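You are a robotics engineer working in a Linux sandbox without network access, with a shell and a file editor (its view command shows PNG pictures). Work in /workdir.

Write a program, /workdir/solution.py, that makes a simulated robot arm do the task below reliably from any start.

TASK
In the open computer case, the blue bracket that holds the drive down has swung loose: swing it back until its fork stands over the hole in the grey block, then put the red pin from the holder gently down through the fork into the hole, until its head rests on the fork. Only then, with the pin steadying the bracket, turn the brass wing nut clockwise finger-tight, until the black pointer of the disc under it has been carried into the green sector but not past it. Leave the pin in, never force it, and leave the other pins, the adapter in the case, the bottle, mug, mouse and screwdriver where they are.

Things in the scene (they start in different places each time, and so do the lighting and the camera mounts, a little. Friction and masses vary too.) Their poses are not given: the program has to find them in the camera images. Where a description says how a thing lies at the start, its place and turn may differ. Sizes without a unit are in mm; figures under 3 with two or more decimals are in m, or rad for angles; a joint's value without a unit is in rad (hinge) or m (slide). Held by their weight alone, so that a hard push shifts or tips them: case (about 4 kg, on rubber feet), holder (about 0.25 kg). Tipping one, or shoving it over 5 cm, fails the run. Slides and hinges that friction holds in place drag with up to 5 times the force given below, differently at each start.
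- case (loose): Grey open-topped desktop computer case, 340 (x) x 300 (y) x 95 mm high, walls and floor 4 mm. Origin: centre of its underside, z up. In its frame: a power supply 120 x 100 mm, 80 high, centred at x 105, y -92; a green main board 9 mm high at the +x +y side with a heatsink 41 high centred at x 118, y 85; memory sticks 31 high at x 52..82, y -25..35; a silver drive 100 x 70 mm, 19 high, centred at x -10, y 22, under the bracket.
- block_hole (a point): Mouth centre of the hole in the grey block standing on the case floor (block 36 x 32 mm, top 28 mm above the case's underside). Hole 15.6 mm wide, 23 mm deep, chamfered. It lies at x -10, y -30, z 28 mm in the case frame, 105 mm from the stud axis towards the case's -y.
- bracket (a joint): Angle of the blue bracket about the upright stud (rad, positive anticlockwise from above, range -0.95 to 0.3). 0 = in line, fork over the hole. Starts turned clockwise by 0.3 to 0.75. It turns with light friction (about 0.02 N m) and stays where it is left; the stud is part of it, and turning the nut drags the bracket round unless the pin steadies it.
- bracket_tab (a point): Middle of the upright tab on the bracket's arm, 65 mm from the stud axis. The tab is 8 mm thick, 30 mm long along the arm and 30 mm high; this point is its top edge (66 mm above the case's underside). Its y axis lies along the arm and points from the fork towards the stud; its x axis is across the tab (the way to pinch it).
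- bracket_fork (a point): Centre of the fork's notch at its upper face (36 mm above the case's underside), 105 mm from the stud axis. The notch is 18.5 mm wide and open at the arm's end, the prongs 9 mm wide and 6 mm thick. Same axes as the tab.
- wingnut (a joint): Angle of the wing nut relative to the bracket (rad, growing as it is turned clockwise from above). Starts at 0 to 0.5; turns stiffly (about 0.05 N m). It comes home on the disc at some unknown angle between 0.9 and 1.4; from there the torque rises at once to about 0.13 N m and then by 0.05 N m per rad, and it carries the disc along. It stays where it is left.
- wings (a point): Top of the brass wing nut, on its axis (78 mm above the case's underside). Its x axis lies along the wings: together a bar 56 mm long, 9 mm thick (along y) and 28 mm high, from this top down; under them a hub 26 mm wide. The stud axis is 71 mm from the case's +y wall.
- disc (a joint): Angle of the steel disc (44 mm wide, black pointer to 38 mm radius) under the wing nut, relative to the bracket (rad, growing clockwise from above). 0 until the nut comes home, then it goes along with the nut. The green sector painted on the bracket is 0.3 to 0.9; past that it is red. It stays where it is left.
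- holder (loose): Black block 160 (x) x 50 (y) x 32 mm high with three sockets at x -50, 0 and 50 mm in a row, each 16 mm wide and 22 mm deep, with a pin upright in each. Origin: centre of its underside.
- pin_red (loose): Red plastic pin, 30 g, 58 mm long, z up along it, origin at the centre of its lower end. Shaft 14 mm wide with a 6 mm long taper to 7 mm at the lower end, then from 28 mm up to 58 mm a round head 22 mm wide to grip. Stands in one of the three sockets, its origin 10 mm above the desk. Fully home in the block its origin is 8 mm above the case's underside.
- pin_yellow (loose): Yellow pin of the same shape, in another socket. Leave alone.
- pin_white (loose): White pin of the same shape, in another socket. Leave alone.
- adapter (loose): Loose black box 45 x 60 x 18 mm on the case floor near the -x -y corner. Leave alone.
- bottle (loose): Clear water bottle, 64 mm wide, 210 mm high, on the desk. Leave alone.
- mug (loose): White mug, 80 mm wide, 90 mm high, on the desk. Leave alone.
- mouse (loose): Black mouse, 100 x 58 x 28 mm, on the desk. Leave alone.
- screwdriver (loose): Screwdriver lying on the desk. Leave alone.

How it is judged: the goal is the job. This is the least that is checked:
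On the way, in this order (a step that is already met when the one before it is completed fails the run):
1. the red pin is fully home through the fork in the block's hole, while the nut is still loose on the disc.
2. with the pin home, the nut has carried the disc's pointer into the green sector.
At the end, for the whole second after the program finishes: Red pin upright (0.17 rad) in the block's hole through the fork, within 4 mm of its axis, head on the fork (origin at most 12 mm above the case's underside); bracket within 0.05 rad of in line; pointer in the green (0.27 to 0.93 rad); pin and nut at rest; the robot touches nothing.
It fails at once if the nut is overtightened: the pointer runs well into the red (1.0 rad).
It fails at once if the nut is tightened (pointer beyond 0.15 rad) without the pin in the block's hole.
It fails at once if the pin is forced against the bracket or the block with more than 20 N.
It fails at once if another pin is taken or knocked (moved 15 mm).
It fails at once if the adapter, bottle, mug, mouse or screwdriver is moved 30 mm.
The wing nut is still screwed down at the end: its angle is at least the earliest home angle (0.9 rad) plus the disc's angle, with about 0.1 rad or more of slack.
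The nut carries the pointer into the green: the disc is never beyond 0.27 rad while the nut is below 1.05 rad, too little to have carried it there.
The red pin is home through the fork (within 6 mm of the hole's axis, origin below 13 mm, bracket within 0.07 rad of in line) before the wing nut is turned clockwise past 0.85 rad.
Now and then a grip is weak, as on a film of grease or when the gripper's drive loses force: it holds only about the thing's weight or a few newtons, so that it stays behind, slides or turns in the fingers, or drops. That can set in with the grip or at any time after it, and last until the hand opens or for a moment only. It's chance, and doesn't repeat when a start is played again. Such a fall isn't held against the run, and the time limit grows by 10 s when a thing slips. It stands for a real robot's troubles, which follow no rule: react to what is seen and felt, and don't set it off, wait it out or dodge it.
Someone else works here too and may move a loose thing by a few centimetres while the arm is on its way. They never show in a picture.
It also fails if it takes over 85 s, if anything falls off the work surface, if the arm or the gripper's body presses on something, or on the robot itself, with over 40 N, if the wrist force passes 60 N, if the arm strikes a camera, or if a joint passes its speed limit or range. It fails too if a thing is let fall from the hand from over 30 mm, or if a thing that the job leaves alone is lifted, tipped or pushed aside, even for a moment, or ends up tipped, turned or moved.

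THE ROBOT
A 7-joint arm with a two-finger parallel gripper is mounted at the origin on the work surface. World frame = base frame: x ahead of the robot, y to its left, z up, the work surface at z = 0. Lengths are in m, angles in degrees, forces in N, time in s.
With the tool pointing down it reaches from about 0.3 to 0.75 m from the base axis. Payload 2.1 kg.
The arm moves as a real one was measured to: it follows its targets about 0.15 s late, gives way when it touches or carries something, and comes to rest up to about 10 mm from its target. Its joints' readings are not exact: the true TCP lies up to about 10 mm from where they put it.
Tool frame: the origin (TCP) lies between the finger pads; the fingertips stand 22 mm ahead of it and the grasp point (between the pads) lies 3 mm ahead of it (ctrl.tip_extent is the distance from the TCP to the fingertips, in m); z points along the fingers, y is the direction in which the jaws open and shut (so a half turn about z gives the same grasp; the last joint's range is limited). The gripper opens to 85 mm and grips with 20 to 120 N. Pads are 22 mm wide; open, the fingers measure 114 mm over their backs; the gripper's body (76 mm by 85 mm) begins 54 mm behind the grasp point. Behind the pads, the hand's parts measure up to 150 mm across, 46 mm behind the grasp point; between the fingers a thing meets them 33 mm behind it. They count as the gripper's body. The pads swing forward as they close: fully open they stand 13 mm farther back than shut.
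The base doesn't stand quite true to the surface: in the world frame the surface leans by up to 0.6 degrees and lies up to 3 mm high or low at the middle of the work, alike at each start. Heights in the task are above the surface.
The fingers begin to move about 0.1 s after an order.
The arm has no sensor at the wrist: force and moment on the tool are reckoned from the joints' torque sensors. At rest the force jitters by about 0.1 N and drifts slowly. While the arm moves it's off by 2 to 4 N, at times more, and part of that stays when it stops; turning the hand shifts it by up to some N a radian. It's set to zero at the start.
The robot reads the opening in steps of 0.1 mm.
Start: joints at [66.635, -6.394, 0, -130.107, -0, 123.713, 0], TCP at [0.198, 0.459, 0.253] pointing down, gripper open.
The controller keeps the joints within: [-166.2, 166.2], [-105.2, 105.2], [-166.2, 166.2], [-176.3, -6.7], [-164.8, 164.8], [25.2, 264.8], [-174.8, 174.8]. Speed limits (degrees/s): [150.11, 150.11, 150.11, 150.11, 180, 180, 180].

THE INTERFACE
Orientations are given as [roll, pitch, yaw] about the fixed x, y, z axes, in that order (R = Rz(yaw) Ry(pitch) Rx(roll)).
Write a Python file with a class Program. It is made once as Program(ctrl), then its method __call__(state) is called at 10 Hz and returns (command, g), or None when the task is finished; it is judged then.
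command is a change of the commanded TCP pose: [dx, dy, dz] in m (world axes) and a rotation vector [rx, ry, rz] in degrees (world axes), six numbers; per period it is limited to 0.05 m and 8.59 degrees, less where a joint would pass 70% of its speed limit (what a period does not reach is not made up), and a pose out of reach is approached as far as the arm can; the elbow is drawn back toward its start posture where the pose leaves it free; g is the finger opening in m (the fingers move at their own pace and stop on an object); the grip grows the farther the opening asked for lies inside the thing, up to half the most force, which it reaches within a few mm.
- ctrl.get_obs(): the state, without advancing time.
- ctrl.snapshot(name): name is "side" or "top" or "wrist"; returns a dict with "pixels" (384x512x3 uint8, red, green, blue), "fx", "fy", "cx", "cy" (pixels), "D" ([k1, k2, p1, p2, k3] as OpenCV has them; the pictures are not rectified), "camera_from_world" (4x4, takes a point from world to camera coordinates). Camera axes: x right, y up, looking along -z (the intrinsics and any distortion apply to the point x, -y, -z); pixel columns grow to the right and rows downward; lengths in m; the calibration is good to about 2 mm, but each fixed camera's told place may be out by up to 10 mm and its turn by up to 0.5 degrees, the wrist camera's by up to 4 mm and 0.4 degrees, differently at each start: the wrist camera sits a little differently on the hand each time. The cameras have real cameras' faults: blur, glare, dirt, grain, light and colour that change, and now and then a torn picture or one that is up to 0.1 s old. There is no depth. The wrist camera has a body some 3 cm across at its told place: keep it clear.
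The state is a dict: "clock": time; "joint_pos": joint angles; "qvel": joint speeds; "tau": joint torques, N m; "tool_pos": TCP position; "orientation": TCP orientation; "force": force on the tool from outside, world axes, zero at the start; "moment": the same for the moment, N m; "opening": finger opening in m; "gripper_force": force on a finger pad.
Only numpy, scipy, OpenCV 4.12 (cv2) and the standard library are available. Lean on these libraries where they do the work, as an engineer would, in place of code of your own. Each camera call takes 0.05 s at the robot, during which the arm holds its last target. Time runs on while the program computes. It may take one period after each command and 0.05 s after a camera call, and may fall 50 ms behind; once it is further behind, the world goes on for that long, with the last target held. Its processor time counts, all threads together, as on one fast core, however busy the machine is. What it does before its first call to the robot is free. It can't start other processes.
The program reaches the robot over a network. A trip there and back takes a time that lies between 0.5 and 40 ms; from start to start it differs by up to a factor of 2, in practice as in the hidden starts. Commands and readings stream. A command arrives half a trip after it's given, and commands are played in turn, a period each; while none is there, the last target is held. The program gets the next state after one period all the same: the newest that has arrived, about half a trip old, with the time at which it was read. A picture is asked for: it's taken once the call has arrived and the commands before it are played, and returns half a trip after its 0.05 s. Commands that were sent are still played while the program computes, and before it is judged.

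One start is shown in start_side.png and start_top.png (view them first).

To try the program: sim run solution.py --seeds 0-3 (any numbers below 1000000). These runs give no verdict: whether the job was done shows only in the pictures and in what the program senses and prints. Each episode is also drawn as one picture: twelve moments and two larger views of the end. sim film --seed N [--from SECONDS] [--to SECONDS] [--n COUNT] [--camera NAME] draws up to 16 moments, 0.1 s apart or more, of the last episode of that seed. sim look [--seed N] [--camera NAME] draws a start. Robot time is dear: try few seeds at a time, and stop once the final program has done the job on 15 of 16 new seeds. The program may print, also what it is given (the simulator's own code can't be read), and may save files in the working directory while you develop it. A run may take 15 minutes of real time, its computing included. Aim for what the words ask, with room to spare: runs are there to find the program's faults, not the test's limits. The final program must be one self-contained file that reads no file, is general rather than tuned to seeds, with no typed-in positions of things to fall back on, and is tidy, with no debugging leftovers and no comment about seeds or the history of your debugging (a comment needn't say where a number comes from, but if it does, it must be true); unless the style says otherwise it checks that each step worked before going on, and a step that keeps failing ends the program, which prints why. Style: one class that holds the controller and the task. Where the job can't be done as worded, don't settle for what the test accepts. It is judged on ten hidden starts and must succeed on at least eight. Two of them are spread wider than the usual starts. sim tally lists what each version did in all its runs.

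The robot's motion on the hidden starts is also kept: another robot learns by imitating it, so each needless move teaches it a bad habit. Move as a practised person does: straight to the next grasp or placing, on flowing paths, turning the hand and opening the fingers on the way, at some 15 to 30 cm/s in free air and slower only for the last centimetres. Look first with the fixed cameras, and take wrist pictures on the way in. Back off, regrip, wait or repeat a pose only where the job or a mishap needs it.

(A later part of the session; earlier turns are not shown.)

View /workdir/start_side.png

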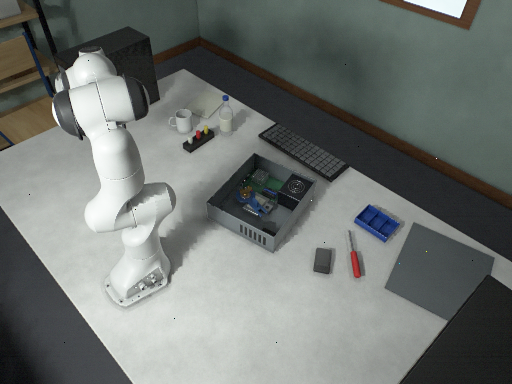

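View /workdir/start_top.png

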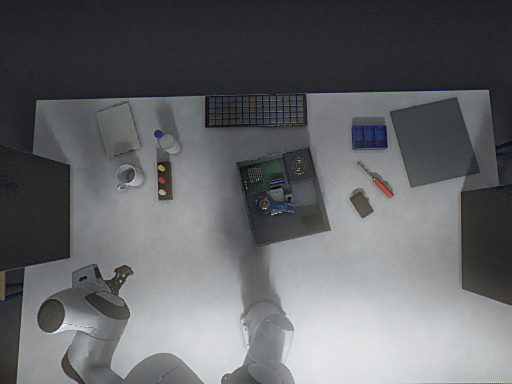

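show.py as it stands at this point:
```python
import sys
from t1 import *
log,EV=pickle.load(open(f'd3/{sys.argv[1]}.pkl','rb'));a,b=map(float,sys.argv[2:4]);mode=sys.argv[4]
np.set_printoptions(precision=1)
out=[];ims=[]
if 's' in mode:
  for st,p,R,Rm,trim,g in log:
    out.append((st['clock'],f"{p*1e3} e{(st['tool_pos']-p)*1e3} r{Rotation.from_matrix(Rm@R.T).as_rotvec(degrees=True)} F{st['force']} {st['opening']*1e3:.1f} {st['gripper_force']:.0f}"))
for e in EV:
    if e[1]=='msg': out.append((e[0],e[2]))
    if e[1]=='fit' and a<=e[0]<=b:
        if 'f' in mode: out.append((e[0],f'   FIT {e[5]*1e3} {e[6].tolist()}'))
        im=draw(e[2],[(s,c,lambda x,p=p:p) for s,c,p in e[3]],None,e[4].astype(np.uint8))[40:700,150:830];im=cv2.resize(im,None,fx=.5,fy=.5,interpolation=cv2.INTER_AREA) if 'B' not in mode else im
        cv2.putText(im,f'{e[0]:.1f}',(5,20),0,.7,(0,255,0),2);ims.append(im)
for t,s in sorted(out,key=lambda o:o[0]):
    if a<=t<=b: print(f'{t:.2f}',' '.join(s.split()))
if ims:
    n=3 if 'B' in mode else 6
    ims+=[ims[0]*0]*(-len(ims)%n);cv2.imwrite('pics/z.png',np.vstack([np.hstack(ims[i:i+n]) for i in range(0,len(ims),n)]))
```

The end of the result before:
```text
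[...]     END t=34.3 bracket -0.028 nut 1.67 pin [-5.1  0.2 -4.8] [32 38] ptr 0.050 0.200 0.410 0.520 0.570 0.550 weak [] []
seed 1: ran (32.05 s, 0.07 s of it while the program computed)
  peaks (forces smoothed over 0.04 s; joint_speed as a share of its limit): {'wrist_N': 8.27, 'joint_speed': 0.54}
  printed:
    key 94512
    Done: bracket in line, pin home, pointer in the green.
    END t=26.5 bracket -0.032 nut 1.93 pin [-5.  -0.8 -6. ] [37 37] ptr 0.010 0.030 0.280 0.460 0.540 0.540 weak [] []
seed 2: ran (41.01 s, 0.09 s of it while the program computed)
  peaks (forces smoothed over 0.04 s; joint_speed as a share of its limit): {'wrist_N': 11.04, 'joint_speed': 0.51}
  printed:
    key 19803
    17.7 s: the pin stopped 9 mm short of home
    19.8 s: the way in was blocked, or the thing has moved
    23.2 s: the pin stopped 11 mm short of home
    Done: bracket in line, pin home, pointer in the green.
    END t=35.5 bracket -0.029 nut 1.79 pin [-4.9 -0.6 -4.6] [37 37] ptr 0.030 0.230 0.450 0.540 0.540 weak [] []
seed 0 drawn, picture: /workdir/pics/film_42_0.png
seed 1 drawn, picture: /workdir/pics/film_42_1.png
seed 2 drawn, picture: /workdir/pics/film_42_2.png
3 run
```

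```bash
cd /workdir; python3 show.py 76989 0 25 f;cp pics/z.png pics/z1.png; python3 show.py 19803 2 20 sf
```

View /workdir/pics/z1.png

View /workdir/pics/film_42_1.png

```text
0.00 FIT [ 2.8 -2. -0.8] [[57, 76]]
2.12 FIT [ 530.1 88.8 6.2 -208.9 -706.2 -1018.1] [[8, 35], [127, 140], [14, 24], [33, 53], [32, 36]]
2.49 FIT [ 530.6 89.2 4.5 -212.9 -717.9 -1267.1] [[28, 52], [117, 122], [23, 24], [29, 60], [29, 31]]
2.87 FIT [ 530.6 89.7 -0.4 -201. -718.2 -1121.6] [[36, 54], [117, 127], [19, 25], [30, 70], [17, 24]]
5.24 FIT [ 531.4 89.2 2.1 -212.6 -212.7 -622. ] [[0, 0], [132, 132], [6, 33], [0, 9], [19, 32]]
5.24 FIT [ 532. 89.1 1.9 -229. -218.1 -1222. ] [[0, 0], [133, 133], [9, 28], [0, 9], [14, 32]]
5.92 FIT [ 530.7 89.4 1.8 -210.3 -197. -521.6] [[11, 25], [141, 143], [3, 27], [0, 9], [19, 32]]
5.92 FIT [ 530.5 89.4 2. -209.3 -195.8 -1234. ] [[7, 32], [142, 146], [3, 26], [0, 9], [19, 32]]
6.31 FIT [ 531.7 88.2 2. -225.6 -205.9 -230.1] [[8, 33], [118, 133], [5, 19], [0, 8], [38, 45]]
6.68 FIT [ 530.2 88.8 -4.1 -223.9 -187.9 -677.4] [[30, 52], [110, 129], [7, 15], [0, 23], [26, 38]]
7.06 FIT [ 531.6 89. 0.6 -212.5 -197.1 -715.9] [[26, 47], [132, 133], [8, 22], [0, 9], [19, 30]]
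7.43 FIT [ 530.7 89.2 1. -212. -195.7 -727.8] [[23, 51], [124, 132], [7, 22], [0, 9], [21, 32]]
9.32 FIT [ 531.7 88.9 1.7 -225.8 -176.4 -715.6] [[0, 0], [132, 132], [5, 20], [0, 28], [16, 29]]
9.32 FIT [ 531.9 88.9 1.8 -231.5 -178.5 -1315.6] [[0, 0], [132, 132], [4, 20], [0, 28], [15, 29]]
10.00 FIT [ 534. 88.6 2.5 -247.8 -196.4 -404.1] [[11, 29], [99, 142], [5, 20], [0, 28], [8, 28]]
10.00 FIT [ 536.4 89.2 -2.8 -268.1 -212.8 -1545.6] [[15, 40], [81, 141], [8, 18], [0, 28], [6, 28]]
10.38 FIT [ 531.9 88.2 1.7 -228.8 -173.8 -201.2] [[9, 32], [108, 143], [7, 14], [0, 26], [29, 42]]
10.75 FIT [ 532.6 87.5 4.6 -238.6 -185.6 -512.8] [[18, 48], [114, 129], [6, 13], [0, 27], [34, 37]]
11.12 FIT [ 532. 88.5 2.2 -227.9 -177.4 -649.7] [[24, 45], [127, 133], [6, 16], [3, 28], [19, 30]]
11.12 FIT [ 532. 88.5 2.1 -226.6 -176.8 -649. ] [[24, 44], [127, 133], [5, 17], [3, 28], [19, 30]]
11.51 FIT [ 530.8 88.8 2.1 -213.3 -165.9 -511.9] [[25, 47], [131, 134], [3, 17], [0, 28], [23, 33]]
11.51 FIT [ 530.7 88.8 1.7 -209.8 -164.2 -473.4] [[26, 46], [131, 134], [2, 17], [0, 27], [23, 33]]
13.39 FIT [ 532.2 88.8 1.3 -232.6 -174.7 -535.9] [[0, 0], [133, 134], [4, 18], [0, 28], [13, 30]]
13.39 FIT [ 532.3 88.8 1.3 -233.7 -175.4 -1135.9] [[0, 0], [134, 134], [4, 18], [0, 29], [13, 30]]
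13.97 FIT [ 531.5 88.9 1.6 -212.4 -230.6 -600.5] [[0, 0], [134, 134], [8, 28], [0, 9], [19, 32]]
13.97 FIT [ 531.6 88.9 1.7 -214.3 -231.3 -320.5] [[0, 0], [134, 134], [8, 29], [0, 9], [20, 32]]
15.84 FIT [612.9 274.7 51. -39.9] [[35, 35], [27, 67]]
15.84 FIT [612.7 274. 51.9 28.9] [[35, 35], [64, 68]]
16.22 FIT [610.8 271. 48.2 -8.2] [[43, 43], [38, 70]]
16.60 FIT [613. 275.3 46.4 17.5] [[53, 53], [33, 67]]
19.38 FIT [ 1. -0.2 13.5 -12. ] [[31, 36]]
19.38 FIT [ 531.5 86.2 4.1 -213.8 -233.2 -725.3] [[25, 33], [111, 133], [4, 19], [0, 5], [39, 44]]
19.77 FIT [ 1.1 -0.4 14.7 -4.4] [[28, 34]]
19.77 FIT [ 532. 86.1 4.6 -222.6 -239.4 -585.5] [[10, 10], [81, 95], [4, 19], [0, 6], [19, 32]]
20.14 FIT [ 2. -0.4 16.6 -7. ] [[29, 35]]
20.14 FIT [ 531.6 87.2 0.7 -221.2 -231.6 -647.7] [[11, 21], [79, 94], [3, 22], [0, 8], [15, 28]]
20.14 FIT [ 526.7 64.6 2.3 677.6 -238. 575.7] [[8, 26], [48, 116], [4, 24], [7, 58], [0, 12]]
20.52 FIT [ 2.2 -0.3 16.8 -8.4] [[29, 34]]
20.52 FIT [ 531.3 86.8 5.1 -207.4 -232.8 -514.2] [[9, 11], [79, 92], [5, 19], [0, 8], [13, 26]]
20.52 FIT [ 584.2 62. -5.9 -213.1 -113.6 -793. ] [[0, 13], [22, 115], [0, 4], [0, 43], [2, 20]]
21.99 FIT [ 1.4 -1.3 15.1 -45.8] [[28, 37]]
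22.38 FIT [ 1. -1.5 14.6 -39.6] [[24, 39]]
22.38 FIT [ 529.4 88.1 3.7 -191.4 -190.3 -585.5] [[0, 0], [67, 69], [0, 7], [0, 9], [9, 16]]
22.38 FIT [ 529.4 88.1 3.7 -190.8 -190.2 -305.5] [[0, 0], [67, 69], [0, 6], [0, 9], [9, 16]]
22.76 FIT [ 1.9 0.1 16.2 -23.7] [[30, 37]]
22.76 FIT [ 532.2 87.4 2.2 -235.5 -198.4 -585.5] [[0, 0], [101, 102], [4, 15], [0, 23], [20, 31]]
22.76 FIT [ 531.9 87.5 2.4 -230.6 -196.2 -555.5] [[0, 0], [102, 103], [2, 15], [0, 22], [19, 31]]
23.13 FIT [ 2.6 -0.3 17.1 -18.9] [[30, 37]]
23.13 FIT [ 532.4 85.7 6.4 -233.9 -204.9 -580.1] [[13, 18], [78, 99], [4, 15], [0, 21], [19, 31]]
23.13 FIT [ 532.3 85.9 5.3 -231.1 -201.5 -510.6] [[12, 18], [77, 99], [4, 15], [0, 21], [19, 31]]
23.51 FIT [ 2.8 -0.3 17.7 -27.3] [[29, 37]]
23.51 FIT [ 532. 88.6 3.2 -229.5 -192.8 -525.7] [[5, 11], [56, 88], [12, 13], [0, 23], [14, 24]]
23.88 FIT [ 3. -0.1 18. -25.6] [[29, 37]]
23.88 FIT [ 532.1 88.8 3.7 -229.4 -195.6 -491.8] [[5, 9], [64, 90], [11, 14], [0, 23], [16, 26]]
2.03 [375.2 -12.6 215.9] e[-30.7 71.8 6.9] r[ 1.6 -0.7 2.2] F[ 0.9 -0.2 -0.8] 30.0 0
2.13 [385.4 -39.7 213.8] e[-33.6 73.1 7.9] r[ 2. -1.3 2.3] F[-0.7 -0.4 -0.2] 30.0 0
2.23 [395.5 -66.7 211.6] e[-35.5 74.5 9.6] r[ 2.3 -1.9 2.3] F[-1.8 1.5 -0.4] 30.0 0
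2.33 [405.7 -93.7 209. ] e[-36.4 75.7 11.5] r[ 2.4 -2.3 2.3] F[ 0. -0.8 0.1] 30.0 0
2.43 [ 415.7 -120.4 203.6] e[-36.3 75.7 15.5] r[ 2.1 -2.5 2.4] F[-1.4 -0.5 -1.9] 30.0 0
2.53 [ 423.7 -141.6 188.2] e[-34. 69.3 28.8] r[ 1.4 -2.5 2.6] F[-0.5 0.7 -1.5] 30.0 0
2.63 [ 426.1 -151.3 169.9] e[-26.5 51. 43.8] r[ 0.6 -2.3 2.1] F[ 1.5 -1.9 0.2] 30.0 0
2.63 FIT [ 473.4 -110. 5.2 -183. -798. -1057.3] [[28, 47], [128, 145], [13, 24], [37, 52], [27, 31]]
2.81 [ 426.7 -154.1 152.3] e[-13.4 15.5 45.5] r[ 0. -1.5 1. ] F[ 0.1 -3.4 0.2] 30.0 0
2.91 [ 426.9 -154.9 137.8] e[-9.5 9. 47.3] r[-0.3 -0.8 1. ] F[-0.3 -1.2 -0.3] 30.0 0
3.01 [ 427. -154.7 123.7] e[-7.2 6.1 45.7] r[-0.3 -0.2 1.5] F[-0.7 -1.2 0.6] 30.0 0
3.01 FIT [ 474.3 -109.8 4.7 -190.6 -812.7 -1198.3] [[28, 44], [116, 122], [15, 24], [42, 59], [15, 26]]
3.18 [ 427. -154.5 112.7] e[-5.7 1.1 29.2] r[-0.4 0.7 1.5] F[ 0.6 -2.1 0.8] 30.0 0
3.28 [ 427. -154.5 109.6] e[-4.8 0.4 22.5] r[-0.5 0.9 1.3] F[ 0.7 -1.5 0.5] 30.0 0
3.38 [ 427. -154.5 101.6] e[-3.2 1. 22.2] r[-0.4 0.8 0.8] F[ 1.8 -1.3 0.6] 30.0 0
3.38 FIT [ 474.1 -109.4 3.9 -185.3 -811.1 -1047.1] [[30, 48], [126, 127], [13, 25], [60, 70], [11, 21]]
3.56 [ 427. -154.5 94.6] e[-2.1 0.4 16.7] r[-0.3 0.7 0.3] F[ 0.4 -1.1 0.8] 30.0 0
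3.66 [ 427. -154.5 88.6] e[-1.4 0. 19.5] r[-0.2 0.6 0.1] F[-0.2 -1.6 1.1] 30.0 0
3.76 [ 427. -154.5 83.7] e[-0.9 0.3 20.3] r[-0. 0.3 0. ] F[-1.5 -1.5 2.2] 30.0 0
3.86 [ 427. -154.5 79.7] e[-1.1 0.5 18.1] r[ 0.2 0.1 -0.1] F[-0.2 -0.9 1.9] 30.0 0
3.96 [ 427. -154.5 76.7] e[-1.3 0.6 14.2] r[ 0.2 0. -0.1] F[-0.9 -1.4 0.9] 30.0 0
4.06 [ 427. -154.5 74.7] e[-1. 0.5 9.9] r[ 0.2 -0. -0.1] F[ 1.5 -2. 0.4] 30.0 0
4.16 [ 427. -154.5 74.7] e[-0.7 0.4 4.6] r[ 0.1 -0.1 -0.1] F[-0.4 -2.5 0.8] 30.0 0
4.26 [ 427. -154.5 74.7] e[-0.5 0.3 0.8] r[ 0. -0.1 -0. ] F[ 0.4 -1.1 1.4] 30.0 0
4.36 [ 427. -154.5 74.7] e[-0.4 0.2 -1.3] r[-0. -0.1 -0. ] F[ 1.8 -0.9 1.4] 30.0 0
4.46 [ 427. -154.5 74.7] e[-0.1 0.2 -1.7] r[ 0. -0.2 -0. ] F[ 2.6 -0.1 2.3] 20.4 0
4.56 [ 427. -154.5 74.7] e[ 0.1 0.2 -1.8] r[ 0.1 -0.2 -0.1] F[-2.4 0.1 12.2] 6.6 64
4.66 [ 427.9 -155.5 74.7] e[-0.6 0.9 -1.8] r[ 0.2 -0.3 -1.2] F[-2.3 1. 10. ] 6.6 63
4.76 [ 430.6 -158.1 74.7] e[-3.3 3.4 -1.8] r[ 0.3 -0.3 -4.5] F[-2.4 0.6 10. ] 6.6 63
4.86 [ 434.8 -161.6 74.7] e[-7.3 6.6 -1.7] r[ 0.4 -0.3 -8.9] F[-1.4 -0. 7.4] 6.6 63
4.96 [ 440.1 -165.2 74.7] e[-11.9 9.5 -1.5] r[ 0.4 -0.4 -13.3] F[ 1.4 -1.8 -3.4] 6.6 61
5.06 [ 446. -168.4 74.7] e[-15.5 10.5 -1.5] r[ 0.4 -0.5 -16.5] F[-0.8 -1.3 -3.5] 6.6 61
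5.16 [ 451.9 -170.9 74.7] e[-17.4 9.5 -1.4] r[ 0.4 -0.7 -17.7] F[-0.4 -0.3 -1.3] 6.6 62
5.26 [ 457.1 -172.5 74.7] e[-17.4 7.5 -1.4] r[ 0.3 -1. -17.1] F[-1.9 -0.4 -2.2] 6.6 62
5.36 [ 460.7 -173.4 74.7] e[-15.2 5.1 -1.3] r[ 0.3 -1.3 -14.7] F[-4.8 0.8 1.1] 6.6 62
5.46 [ 462.1 -173.6 74.7] e[-10.9 2.8 -1.3] r[ 0.2 -1.4 -10.5] F[-2.9 -0.5 -1.3] 6.6 62
5.56 [ 462.1 -173.6 74.7] e[-5.8 1.1 -1.3] r[ 0.3 -1.4 -5.9] F[-3.5 0.6 1.5] 6.6 62
5.66 [ 462.1 -173.6 74.7] e[-2.2 0. -1.3] r[ 0.4 -1.4 -2.7] F[-2.9 -0.3 1. ] 6.6 62
5.76 [ 462.1 -173.6 74.7] e[-0.4 -0.4 -1.3] r[ 0.4 -1.4 -1.1] F[-3. -1. 2.4] 6.6 62
5.86 [ 462.1 -173.6 74.7] e[ 0.2 -0.5 -1.3] r[ 0.5 -1.4 -0.4] F[-2.9 -1.2 2.4] 6.6 62
5.86 FIT [ 475.2 -109.3 2.9 -185.8 -187.9 -438.6] [[0, 0], [119, 131], [24, 33], [0, 9], [23, 31]]
6.03 [ 462.1 -173.6 74.7] e[ 0.6 -0.6 -1.3] r[ 0.6 -1.5 -0. ] F[-2.9 -0.4 2. ] 6.6 62
6.13 [ 462.1 -173.6 74.7] e[ 1.2 -0.4 -1.3] r[ 0.6 -1.5 0.1] F[-1.1 -0.5 0.9] 16.1 0
6.23 [ 462.1 -173.6 81.7] e[ 3.3 -0. -7.4] r[ 0.6 -1.7 0.1] F[ 1. -0.8 0.7] 29.5 0
6.33 [ 462.1 -173.6 95.7] e[ 4.2 0.2 -21. ] r[ 0.7 -1.8 0.2] F[ 1.7 -2.2 -0.5] 30.0 0
6.43 [ 462.1 -173.6 116.7] e[ 5. -0.2 -41.4] r[ 0.6 -1.9 2.4] F[ 0.1 -1.3 -0.6] 30.0 0
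6.53 [ 462.1 -173. 144.6] e[ 7.4 -1.8 -66.2] r[ 0.5 -1.8 5.1] F[-0.3 -1.4 -1.3] 30.0 0
6.63 [ 461.9 -169.3 173.3] e[ 11. -6.3 -84. ] r[ 0.4 -1.4 7. ] F[-0.7 -0.6 -1.3] 39.5 0
6.73 [ 461.2 -152.9 196.2] e[ 15.2 -23.2 -84.6] r[ 0.3 -1.1 7.8] F[ 1.6 -0.9 -2.9] 42.0 0
6.83 [ 460. -125.1 203.6] e[ 18.1 -50.4 -60.3] r[ 0.3 -1.1 8. ] F[ 0.3 -2. -0.9] 42.0 0
6.93 [458.8 -96.1 204.8] e[ 18. -72.6 -28.4] r[ 0.5 -1. 8. ] F[ 0.1 -1.8 0.8] 42.0 0
7.03 [457.6 -67.2 205. ] e[ 16.1 -82. -4.1] r[ 0.8 -0.9 8. ] F[-1.1 -2.9 2.3] 42.0 0
7.13 [456.4 -38.2 205. ] e[ 14.4 -79.4 4.9] r[ 1. -0.4 8.2] F[ 1.4 -0.9 2.2] 42.0 0
7.23 [455.2 -9.2 205. ] e[ 12.2 -74. 2.1] r[1. 0.3 8.4] F[-1.2 -2.1 -0.1] 42.0 0
7.33 [453.9 19.8 205. ] e[ 9.7 -72.2 -2.9] r[0.8 1.1 8.5] F[ 0.1 0.3 -2.8] 42.0 0
7.43 [452.7 48.7 205. ] e[ 9. -73.9 -5. ] r[0.5 1.5 8.5] F[ 0.7 -1.6 0.1] 42.0 0
7.53 [451.5 77.7 205. ] e[ 9.2 -75.9 -4.5] r[0.1 1.5 8.5] F[ 0.8 -3.4 -0.7] 42.0 0
7.63 [450.3 106.7 205. ] e[ 9. -76.8 -3.3] r[-0.3 1.4 8.6] F[-0.8 -1.2 -1.5] 42.0 0
7.73 [449. 135.6 205. ] e[ 7.6 -77.3 -2.8] r[-0.7 1.3 8.6] F[ 0.2 -0.4 0.9] 42.0 0
7.83 [447.8 164.6 205. ] e[ 4.6 -78. -2.8] r[-1. 1.2 8.6] F[ 1.3 -2.1 0.5] 42.0 0
7.93 [446.6 193.6 205. ] e[ 1.9 -79.2 -1.1] r[-1.2 0.9 8.5] F[-0.3 -2.5 0.6] 42.0 0
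8.03 [445.4 222.6 205. ] e[ 0.2 -80.5 2. ] r[-1.3 0.4 8.4] F[ 0. -0.5 -1.4] 42.0 0
8.13 [444.2 251.5 204.8] e[ -0.9 -81.2 4.3] r[-1.2 -0. 8.2] F[-0.8 -1.6 -0.1] 42.0 0
8.23 [442.9 280.4 203.3] e[ -1.6 -80.9 6.3] r[-0.9 -0.2 8. ] F[-2.2 -1.7 0.7] 42.0 0
8.33 [441.8 307.9 194.8] e[ -1.9 -78.4 14.2] r[-0.4 -0.3 7.8] F[ 0.6 -2.3 0.1] 42.0 0
8.43 [440.4 318.3 172.4] e[ -2.3 -58.6 35.7] r[ 0.3 -0.1 7.6] F[ 1. -2.7 -0.8] 42.0 0
8.43 FIT [ 439.7 321.2 52.7 -243.6] [[26, 32], [48, 65]]
8.62 [440. 320.7 151.5] e[ -5.2 -14.4 48.3] r[0.5 0.4 5.9] F[-1.7 -0.8 0.7] 42.0 0
8.72 [439.8 321.1 135. ] e[-5.8 -7.9 54.4] r[0.1 1.2 6. ] F[-0.2 -1.8 0.7] 42.0 0
8.82 [443.3 323.6 109.7] e[-11.3 -10.4 61.9] r[-0.6 2.3 4.7] F[-0.4 -1.6 1. ] 42.0 0
8.82 FIT [ 446.1 325.5 33.1 -226. ] [[26, 37], [52, 63]]
9.00 [445. 324.8 93.5] e[-11.9 -10.2 42.3] r[-1. 3.3 1.7] F[-0.5 -1.7 -0.7] 42.0 0
9.10 [445.6 325.2 85.5] e[-10.9 -9.8 38.8] r[-1. 3.2 0.9] F[-0.1 -0.2 2.6] 42.0 0
9.20 [445.9 325.4 84.6] e[-9. -8.9 25.8] r[-1. 2.9 0.3] F[-1.3 -1.5 0.2] 42.0 0
9.20 FIT [ 445.3 324.8 32.8 -231.7] [[31, 49], [43, 55]]
9.20 FIT [ 445.3 324.8 32.8 2910. ] [[31, 49], [42, 55]]
9.38 [446. 325.4 84.3] e[-7.3 -6.8 1.8] r[-0.9 2.7 -0.3] F[-1.5 -0.1 0.4] 42.0 0
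9.47 [446. 325.4 84.2] e[-5.5 -5.3 -1.9] r[-0.8 2.4 -0.4] F[-1.1 -2.3 0.1] 42.0 0
9.57 [444.2 324.4 84.5] e[-1.2 -2.2 -1.3] r[-0.5 1.7 -0.5] F[-2.5 -2.5 0.9] 42.0 0
9.57 FIT [ 443.1 323.7 45.4 -222.4] [[58, 60], [34, 53]]
9.75 [443.5 324. 80.4] e[2.5 1.6 3.6] r[-0.2 0.8 -0.5] F[-0.9 -1.4 0.8] 42.0 0
9.85 [443.3 323.8 75.6] e[3.6 2.6 8.6] r[-0.2 0.5 -0.4] F[-1.4 -1.5 -0.4] 42.0 0
9.95 [443.1 323.8 71. ] e[ 4.2 3. 12.6] r[-0.2 0.2 -0.3] F[-1.1 -1.4 -0.9] 42.0 0
10.05 [443.1 323.8 67.2] e[ 3.1 1.8 13.9] r[-0.2 -0. -0.2] F[-0.2 -0.9 0.3] 42.0 0
10.15 [443.1 323.7 63.3] e[ 1.2 -0. 14.3] r[-0.2 -0.2 -0.1] F[-0.5 -2. -1.1] 42.0 0
10.25 [443.1 323.7 61.3] e[-0.6 -1.7 12.9] r[-0.2 -0.3 -0.1] F[-0.7 -2.5 -0.5] 42.0 0
10.35 [443.1 323.7 61.4] e[-1.5 -2.5 9.4] r[-0.2 -0.4 -0.1] F[-0.2 -1. -0.2] 42.0 0
10.45 [443.1 323.7 61.4] e[-1.7 -2.7 5.6] r[-0.2 -0.5 -0. ] F[ 0. -1.7 0. ] 42.0 0
10.55 [443.1 323.7 61.4] e[-1.6 -2.6 2.4] r[-0.2 -0.5 -0. ] F[-1.1 -2.3 0.3] 42.0 0
10.65 [443.1 323.7 61.4] e[-1.5 -2.6 0.7] r[-0.2 -0.6 -0. ] F[ 0. -1.5 0.1] 42.0 0
10.75 [443.1 323.7 61.4] e[-1.2 -2.7 0.3] r[-0.2 -0.6 0. ] F[ 0.5 -1.5 0.1] 42.0 0
10.85 [443.1 323.7 61.4] e[-0.6 -2.3 0.6] r[-0.3 -0.7 0. ] F[-0.5 -2.4 0.1] 42.0 0
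10.95 [443.1 323.7 61.4] e[ 0.3 -1.8 0.8] r[-0.3 -0.8 0.1] F[ 0.1 -2.8 -1. ] 42.0 0
11.05 [443.1 323.7 61.4] e[ 1.1 -1.1 0.7] r[-0.2 -0.9 0. ] F[-0.1 -3. -0.4] 42.0 0
11.15 [443.1 323.7 61.4] e[ 1.6 -0.3 0.3] r[-0.2 -0.8 -0.2] F[-0.1 -1.7 -0. ] 42.0 0
11.25 [443.1 323.7 61.4] e[ 1.7 0.5 -0.2] r[-0. -0.7 -0.4] F[-1.1 -2.1 0.9] 42.0 0
11.35 [443.1 323.7 61.4] e[ 1.7 1. -0.6] r[ 0.1 -0.6 -0.5] F[-0.5 -2.6 1. ] 42.0 0
11.45 [443.1 323.7 61.4] e[ 1.6 1.3 -0.8] r[ 0.2 -0.4 -0.5] F[-1.4 -2.9 1. ] 32.4 0
11.55 [443.1 323.7 61.4] e[ 1.8 1.5 -0.7] r[ 0.3 -0.4 -0.4] F[-1.9 -3.4 2.5] 20.4 59
11.65 [443.1 323.7 68.4] e[ 2. 1.7 -7.6] r[ 0.4 -0.3 -0.3] F[-1.3 -2.5 1.3] 20.4 59
11.75 [443.1 323.7 82.3] e[ 2.1 1.7 -21.6] r[ 0.4 -0.3 -0.3] F[-1.3 -3. 2.2] 20.4 59
11.85 [443.1 323.7 103.3] e[ 2.5 2.3 -42.2] r[ 0.5 -0.3 -1.8] F[-1.2 -3. -0.6] 20.4 59
11.95 [443.1 323.7 131.3] e[ 4.2 4. -67.5] r[ 0.6 -0.4 -3.3] F[-1. -2.4 -1.4] 20.4 59
12.05 [443.1 322.9 160.3] e[ 6.9 6.6 -85.5] r[ 0.7 -0.5 -4.4] F[-0.6 -1.9 -4.4] 20.4 59
12.15 [443.3 316. 188.2] e[ 10.8 15.2 -90.1] r[ 0.6 -0.8 -4.8] F[ 0.1 0.1 -2.7] 20.4 59
12.25 [443.9 292. 202.6] e[ 12.9 39.5 -71.5] r[ 0.6 -1. -5. ] F[ 0.2 -1. -2.1] 20.4 59
12.35 [444.6 263.1 204.8] e[ 11.5 65.6 -38.9] r[ 0.4 -1.2 -5. ] F[ 0.6 0.2 -0.4] 20.4 59
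12.45 [445.4 234.1 205. ] e[ 8.6 83.6 -10.8] r[ 0.1 -1.1 -5. ] F[-1.1 2.6 1.8] 20.4 59
12.55 [446.1 205.2 205. ] e[ 8.3 87.3 3.2] r[-0.4 -0.7 -5.1] F[-0.8 0.9 1.6] 20.4 59
12.65 [446.9 176.2 205. ] e[ 8.9 81.5 2.5] r[-0.8 -0.1 -5.3] F[ 0.1 -1.1 0.6] 20.4 59
12.75 [447.6 147.2 205. ] e[ 7.4 75.5 -3. ] r[-1.2 0.9 -5.4] F[-0.6 -0.4 -1.9] 20.4 59
12.85 [448.4 118.2 205. ] e[ 5.5 74. -5.8] r[-1.4 1.6 -5.3] F[ 0.1 -1.6 0.3] 20.4 59
12.95 [449.1 89.3 205. ] e[ 3.8 75. -5.3] r[-1.3 1.9 -5.3] F[ 1.4 0.8 -0.7] 20.4 59
13.05 [449.9 60.3 205. ] e[ 2.1 75.8 -3.7] r[-0.9 2. -5.3] F[ 1.1 -0.1 0.1] 20.4 59
13.15 [450.6 31.3 205. ] e[ 0.6 76. -2.5] r[-0.4 2. -5.4] F[-0.3 -0.8 0.4] 20.4 59
13.25 [451.4 2.4 205. ] e[-0.6 76.3 -2.2] r[ 0.2 1.9 -5.5] F[0.1 0. 0.9] 20.4 59
13.35 [452.1 -26.6 205. ] e[-1.7 77.2 -2.1] r[ 0.8 1.7 -5.5] F[ 0.4 -1.4 -1.2] 20.4 59
13.45 [452.9 -55.6 205. ] e[-2.4 78.1 -2.1] r[ 1.2 1.4 -5.5] F[-1.3 0.1 -0.3] 20.4 59
13.55 [453.6 -84.6 205. ] e[-2.9 78.4 -1.9] r[ 1.4 1.1 -5.5] F[-0. 0. -0.5] 20.4 59
13.65 [ 454.4 -113.5 205. ] e[-3.7 78.8 -1.9] r[ 1.6 0.8 -5.4] F[ 1.9 0.6 -1.5] 20.4 59
13.75 [ 455.1 -142.5 204.9] e[-5.8 79.6 -1.8] r[ 1.7 0.3 -5.3] F[ 0.9 0. -1.3] 20.4 59
13.85 [ 455.9 -170.4 203.7] e[-8.3 79.8 1. ] r[ 1.9 -0.2 -5.2] F[ 0.4 -1.1 -0.4] 20.4 59
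13.95 [ 456.5 -193.3 197.2] e[-10.2 75.1 10.3] r[ 1.9 -0.8 -5.1] F[-0.3 0.4 0.1] 20.4 59
14.05 [ 455.9 -205.4 181.5] e[-10.3 58.9 27.8] r[ 1.1 -0.9 -4.7] F[ 0.9 0.3 -1.3] 20.4 59
14.05 FIT [ -4. 0.4 12.3 -43. ] [[36, 37]]
14.05 FIT [ 474.2 -110.9 3.8 -190.4 -181.6 -639.1] [[8, 17], [127, 140], [10, 15], [0, 6], [43, 44]]
14.22 [ 455.6 -209.2 164.5] e[-10.9 20.3 39.4] r[-0.4 -0.5 -3.1] F[-0.7 -2. -0.9] 20.4 59
14.32 [ 455.5 -210.2 151.3] e[-9.6 13.9 44.5] r[-0.9 -0. -2.7] F[1. 0.6 1.2] 20.4 59
14.43 [ 456. -209.6 136.1] e[-9.1 9.7 45.9] r[ 0.5 -0.4 -1.9] F[ 0.5 -0.6 -0.5] 20.4 59
14.43 FIT [-4.6 0.3 11.6 -5.7] [[36, 36]]
14.43 FIT [ 474.4 -110.3 -2.4 -188. -178.1 -434.3] [[10, 10], [96, 100], [9, 17], [3, 6], [30, 37]]
14.60 [ 456.2 -209.3 125.4] e[-8.5 3.1 28.4] r[ 1.6 -0.2 -0.4] F[ 1. -0. -0.7] 20.4 59
14.70 [ 456.3 -209.2 118.8] e[-7.3 2.2 25.4] r[ 1.5 -0.1 0.1] F[ 0.3 -3. -1.3] 20.4 59
14.80 [ 456.1 -209.8 122.9] e[-4.8 4.4 12.6] r[ 1.2 -0.1 0.7] F[-1.8 -1.1 -0.6] 20.4 59
14.80 FIT [-3.5 0. 14.1 -3.7] [[35, 36]]
14.80 FIT [ 474.8 -110.2 2.6 -193.8 -185. -545.3] [[14, 30], [94, 100], [12, 17], [2, 7], [18, 30]]
14.98 [ 456. -210. 124.6] e[-2.8 5.8 -3.9] r[0.5 0.2 1.2] F[-0.4 0.7 -0.2] 20.4 59
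15.08 [ 455.9 -210.1 125.2] e[-2.5 4.8 -6.7] r[0.4 0.1 1.2] F[-1.8 1.7 -0.3] 20.4 59
15.18 [ 456.1 -210.2 118.6] e[-1. 2.8 1.6] r[ 0.1 -0. 1. ] F[-2.4 -0.6 0.7] 20.4 59
15.18 FIT [ -3.4 0.1 14.2 -13.3] [[35, 37]]
15.18 FIT [ 474.8 -109.1 3.2 -189.6 -183.1 -424.9] [[8, 11], [82, 95], [16, 18], [2, 9], [24, 26]]
15.37 [ 456.2 -210.2 113.7] e[ 2.4 -0.6 9.7] r[-0.2 -0.4 0.7] F[ 0.8 0.5 -0.7] 20.4 59
15.47 [ 456.2 -210.3 108.8] e[ 2.3 -0.7 14.5] r[-0.2 -0.4 0.7] F[0.8 0.6 0.9] 20.4 59
15.57 [ 456.2 -210.3 104.8] e[ 1.1 -0.4 17.4] r[-0.1 -0.3 0.6] F[-0.3 0.6 1.6] 20.4 59
15.67 [ 456.2 -210.3 101.8] e[-1.1 0.2 17.1] r[ 0.1 -0. 0.6] F[ 0.6 -0.1 0.4] 20.4 59
15.77 [ 456.2 -210.3 100.8] e[-2.5 0.4 13.2] r[0.1 0.2 0.6] F[0.3 0.5 0.3] 20.4 59
15.87 [ 456.2 -210.3 100.8] e[-2.9 0.5 7.6] r[-0. 0.3 0.6] F[-0. 0.8 0.9] 20.4 59
15.97 [ 456.2 -210.3 100.8] e[-2.5 0.4 2.8] r[-0.1 0.3 0.6] F[-0.1 -0.5 1.7] 20.4 59
16.07 [ 456.2 -210.3 100.8] e[-1.9 0.3 -0.2] r[-0.1 0.3 0.4] F[-1. -0.5 1.2] 20.4 59
16.17 [ 456.2 -210.3 97.8] e[-1.2 0.2 1.9] r[-0.2 0.2 0.3] F[-0.2 -0.7 0.9] 20.4 59
16.27 [ 456.2 -210.3 94.8] e[-0.6 0.1 4.9] r[-0.1 0. 0.1] F[ 0.7 -1.4 0.1] 20.4 59
16.37 [ 456.2 -210.3 91.8] e[-0.3 -0. 7.8] r[-0.1 -0.1 -0. ] F[ 0.5 -0.9 0.2] 20.4 59
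16.47 [ 456.2 -210.3 88.8] e[-0.1 0. 9.6] r[-0. -0.1 -0.1] F[ 1.2 -0.8 0.4] 20.4 59
16.57 [ 456.2 -210.3 85.8] e[-0.1 0.1 9.8] r[-0. -0.1 -0.1] F[0.1 0.1 1. ] 20.4 59
16.67 [ 456.2 -210.3 82.8] e[-0.2 0.2 9.2] r[ 0. -0.1 -0.2] F[ 0.6 -1. -0.4] 20.4 59
16.77 [ 456.2 -210.3 79.8] e[-0.3 0.2 8.4] r[ 0. -0. -0.2] F[-0.5 -2.4 -0.2] 20.4 59
16.87 [ 456.2 -210.3 76.8] e[-0.2 0.2 8. ] r[ 0. 0. -0.2] F[-0.6 -1.8 -0.3] 20.4 59
16.97 [ 456.2 -210.3 73.8] e[-0.2 0.1 8.1] r[ 0. 0. -0.2] F[ 0.3 -1.8 0.2] 20.4 59
17.07 [ 456.2 -210.3 70.8] e[0.5 0.7 8.8] r[ 0. -0.1 -0.2] F[ 0.6 -0.5 0. ] 20.4 59
17.17 [ 456.2 -210.3 67.8] e[1.1 1.7 9.7] r[ 0.1 -0.1 -0.1] F[-0.4 0.6 0.7] 20.4 59
17.27 [ 456.2 -210.3 64.8] e[ 1.5 2.6 10.4] r[ 0.1 -0.2 -0.1] F[ 0.7 0.4 -0.3] 20.4 59
17.37 [ 456.2 -210.3 61.8] e[ 1.4 2.8 10.1] r[ 0.2 -0.1 -0.1] F[0.6 1.5 0.7] 20.4 59
17.47 [ 456.2 -210.3 58.8] e[1.5 2.8 9.5] r[ 0.1 -0.1 -0.1] F[ 2. 1.3 -1.5] 20.4 59
17.57 [ 456.2 -210.3 58.8] e[1.5 2.9 6.1] r[ 0.1 -0.2 -0.1] F[ 1.2 1.1 -0.2] 20.4 59
17.67 [ 456.2 -210.3 65.8] e[ 2.1 2.9 -2.6] r[ 0.1 -0.3 -0.1] F[-1.8 1.3 8.4] 20.4 63
17.67 FIT [-10.6 -1. 0.6 195.2] [[25, 37]]
17.84 [ 456.2 -210.3 79.8] e[ 2.1 2.8 -16.6] r[ 0.2 -0.3 -0.2] F[-2.2 2.5 10.7] 20.4 64
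17.94 [ 456.2 -210.3 100.7] e[ 2.3 2.7 -37.3] r[ 1.9 -1.1 -0.2] F[-2.5 3.1 6.2] 20.4 63
18.04 [ 456.3 -209.5 127.7] e[ 2.6 1.7 -63.5] r[ 3.4 -1.9 -0.2] F[-2.1 3.4 -1.8] 20.4 59
18.04 FIT [-11.5 -0.7 -0.5 198.7] [[31, 35]]
18.04 FIT [ 475.7 -109.7 2.2 -197.8 -176.3 -434.3] [[0, 0], [57, 65], [0, 7], [18, 23], [4, 12]]
18.22 [ 456.6 -208.8 155.2] e[ 3.3 0.9 -76.7] r[ 4.5 -2.2 -0.4] F[-0.4 0. -1.7] 20.4 59
18.32 [ 457.7 -206.8 177.9] e[ 8.9 -5. -80.5] r[ 4.8 -3.7 -0.2] F[-0.5 -0.3 -1.8] 20.4 59
18.42 [ 459.6 -203.4 162.3] e[ 11.4 -10.5 -38.7] r[ 5. -4.2 -0.2] F[-0.6 -1.2 -2.9] 20.4 59
18.42 FIT [-11.4 -0.3 -0.4 211.4] [[30, 37]]
18.42 FIT [ 475. -109.5 2.1 -189.1 -161.6 -434.3] [[0, 0], [91, 95], [12, 16], [13, 21], [18, 24]]
18.59 [ 459.8 -202.9 146.3] e[11.7 -7.2 25.7] r[ 4.2 -3.8 -0.3] F[0.9 0.2 1.6] 20.4 59
18.69 [ 459.9 -202.7 133.3] e[ 7.8 -4.8 45.8] r[ 4.4 -3.7 -0.4] F[ 1.6 -2.7 4.5] 20.4 59
18.79 [ 459.8 -202.5 121.9] e[-0.5 -1.4 43.1] r[ 4.3 -2.1 -0.3] F[ 2. -1.2 2.5] 20.4 59
18.79 FIT [-11.8 -0. -0.9 218.6] [[32, 37]]
18.79 FIT [ 476.6 -109.8 5.3 -202.7 -174.3 -434.9] [[12, 19], [76, 95], [12, 15], [14, 20], [26, 27]]
18.98 [ 459.7 -202.4 112.8] e[-7.3 2.1 14.8] r[ 2.8 0.3 -0.3] F[-0.2 0.8 -1.5] 20.4 59
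19.07 [ 459.7 -202.4 104.8] e[-7.1 1.1 12.7] r[ 2.3 0.5 -0.3] F[ 0.1 -0.9 -1.7] 20.4 59
19.18 [ 458.1 -206.1 109. ] e[-5.3 3.6 2.7] r[-1. 1.8 -0.5] F[-0.6 1.1 -1.3] 20.4 59
19.18 FIT [-4.4 0.4 12.7 8.3] [[34, 34]]
19.18 FIT [ 475.4 -110.2 3.2 -188.6 -161.3 -434.3] [[0, 0], [54, 57], [4, 8], [13, 21], [8, 11]]
19.36 [ 457.5 -207.6 108.2] e[-3.4 4.7 -5.5] r[-6.6 3.9 -0.8] F[ 0.9 -0.6 -0.8] 20.4 59
19.46 [ 457.3 -208.2 105.8] e[-2. 4.6 -4.6] r[-8.7 4.5 -0.9] F[ 1.3 1.3 -1.4] 20.4 59
19.56 [ 457.2 -208.4 102.5] e[ 0.5 1.8 -0.4] r[-7.8 3.8 -1.3] F[-1.1 2.2 -1. ] 20.4 59
19.66 [ 457.1 -208.5 99.7] e[ 0.7 -4.7 2.9] r[-5. 2.4 -1.5] F[ 0.8 -0.4 -1.1] 20.4 59
19.76 [ 457.1 -208.5 106.7] e[ -0.1 -10. -3.9] r[-2.9 1.4 -1.5] F[ 1.3 -2. -0.7] 20.4 59
19.86 [ 457.1 -208.5 120.7] e[ 0.4 -9. -18.1] r[-1.8 0.9 -1.3] F[-0.8 -1.6 -1.9] 20.4 59
19.96 [ 457.1 -208.5 141.6] e[ 2.6 -4. -39.1] r[-1.3 0.7 -1. ] F[ 0.7 0.2 -2.4] 20.4 59
```

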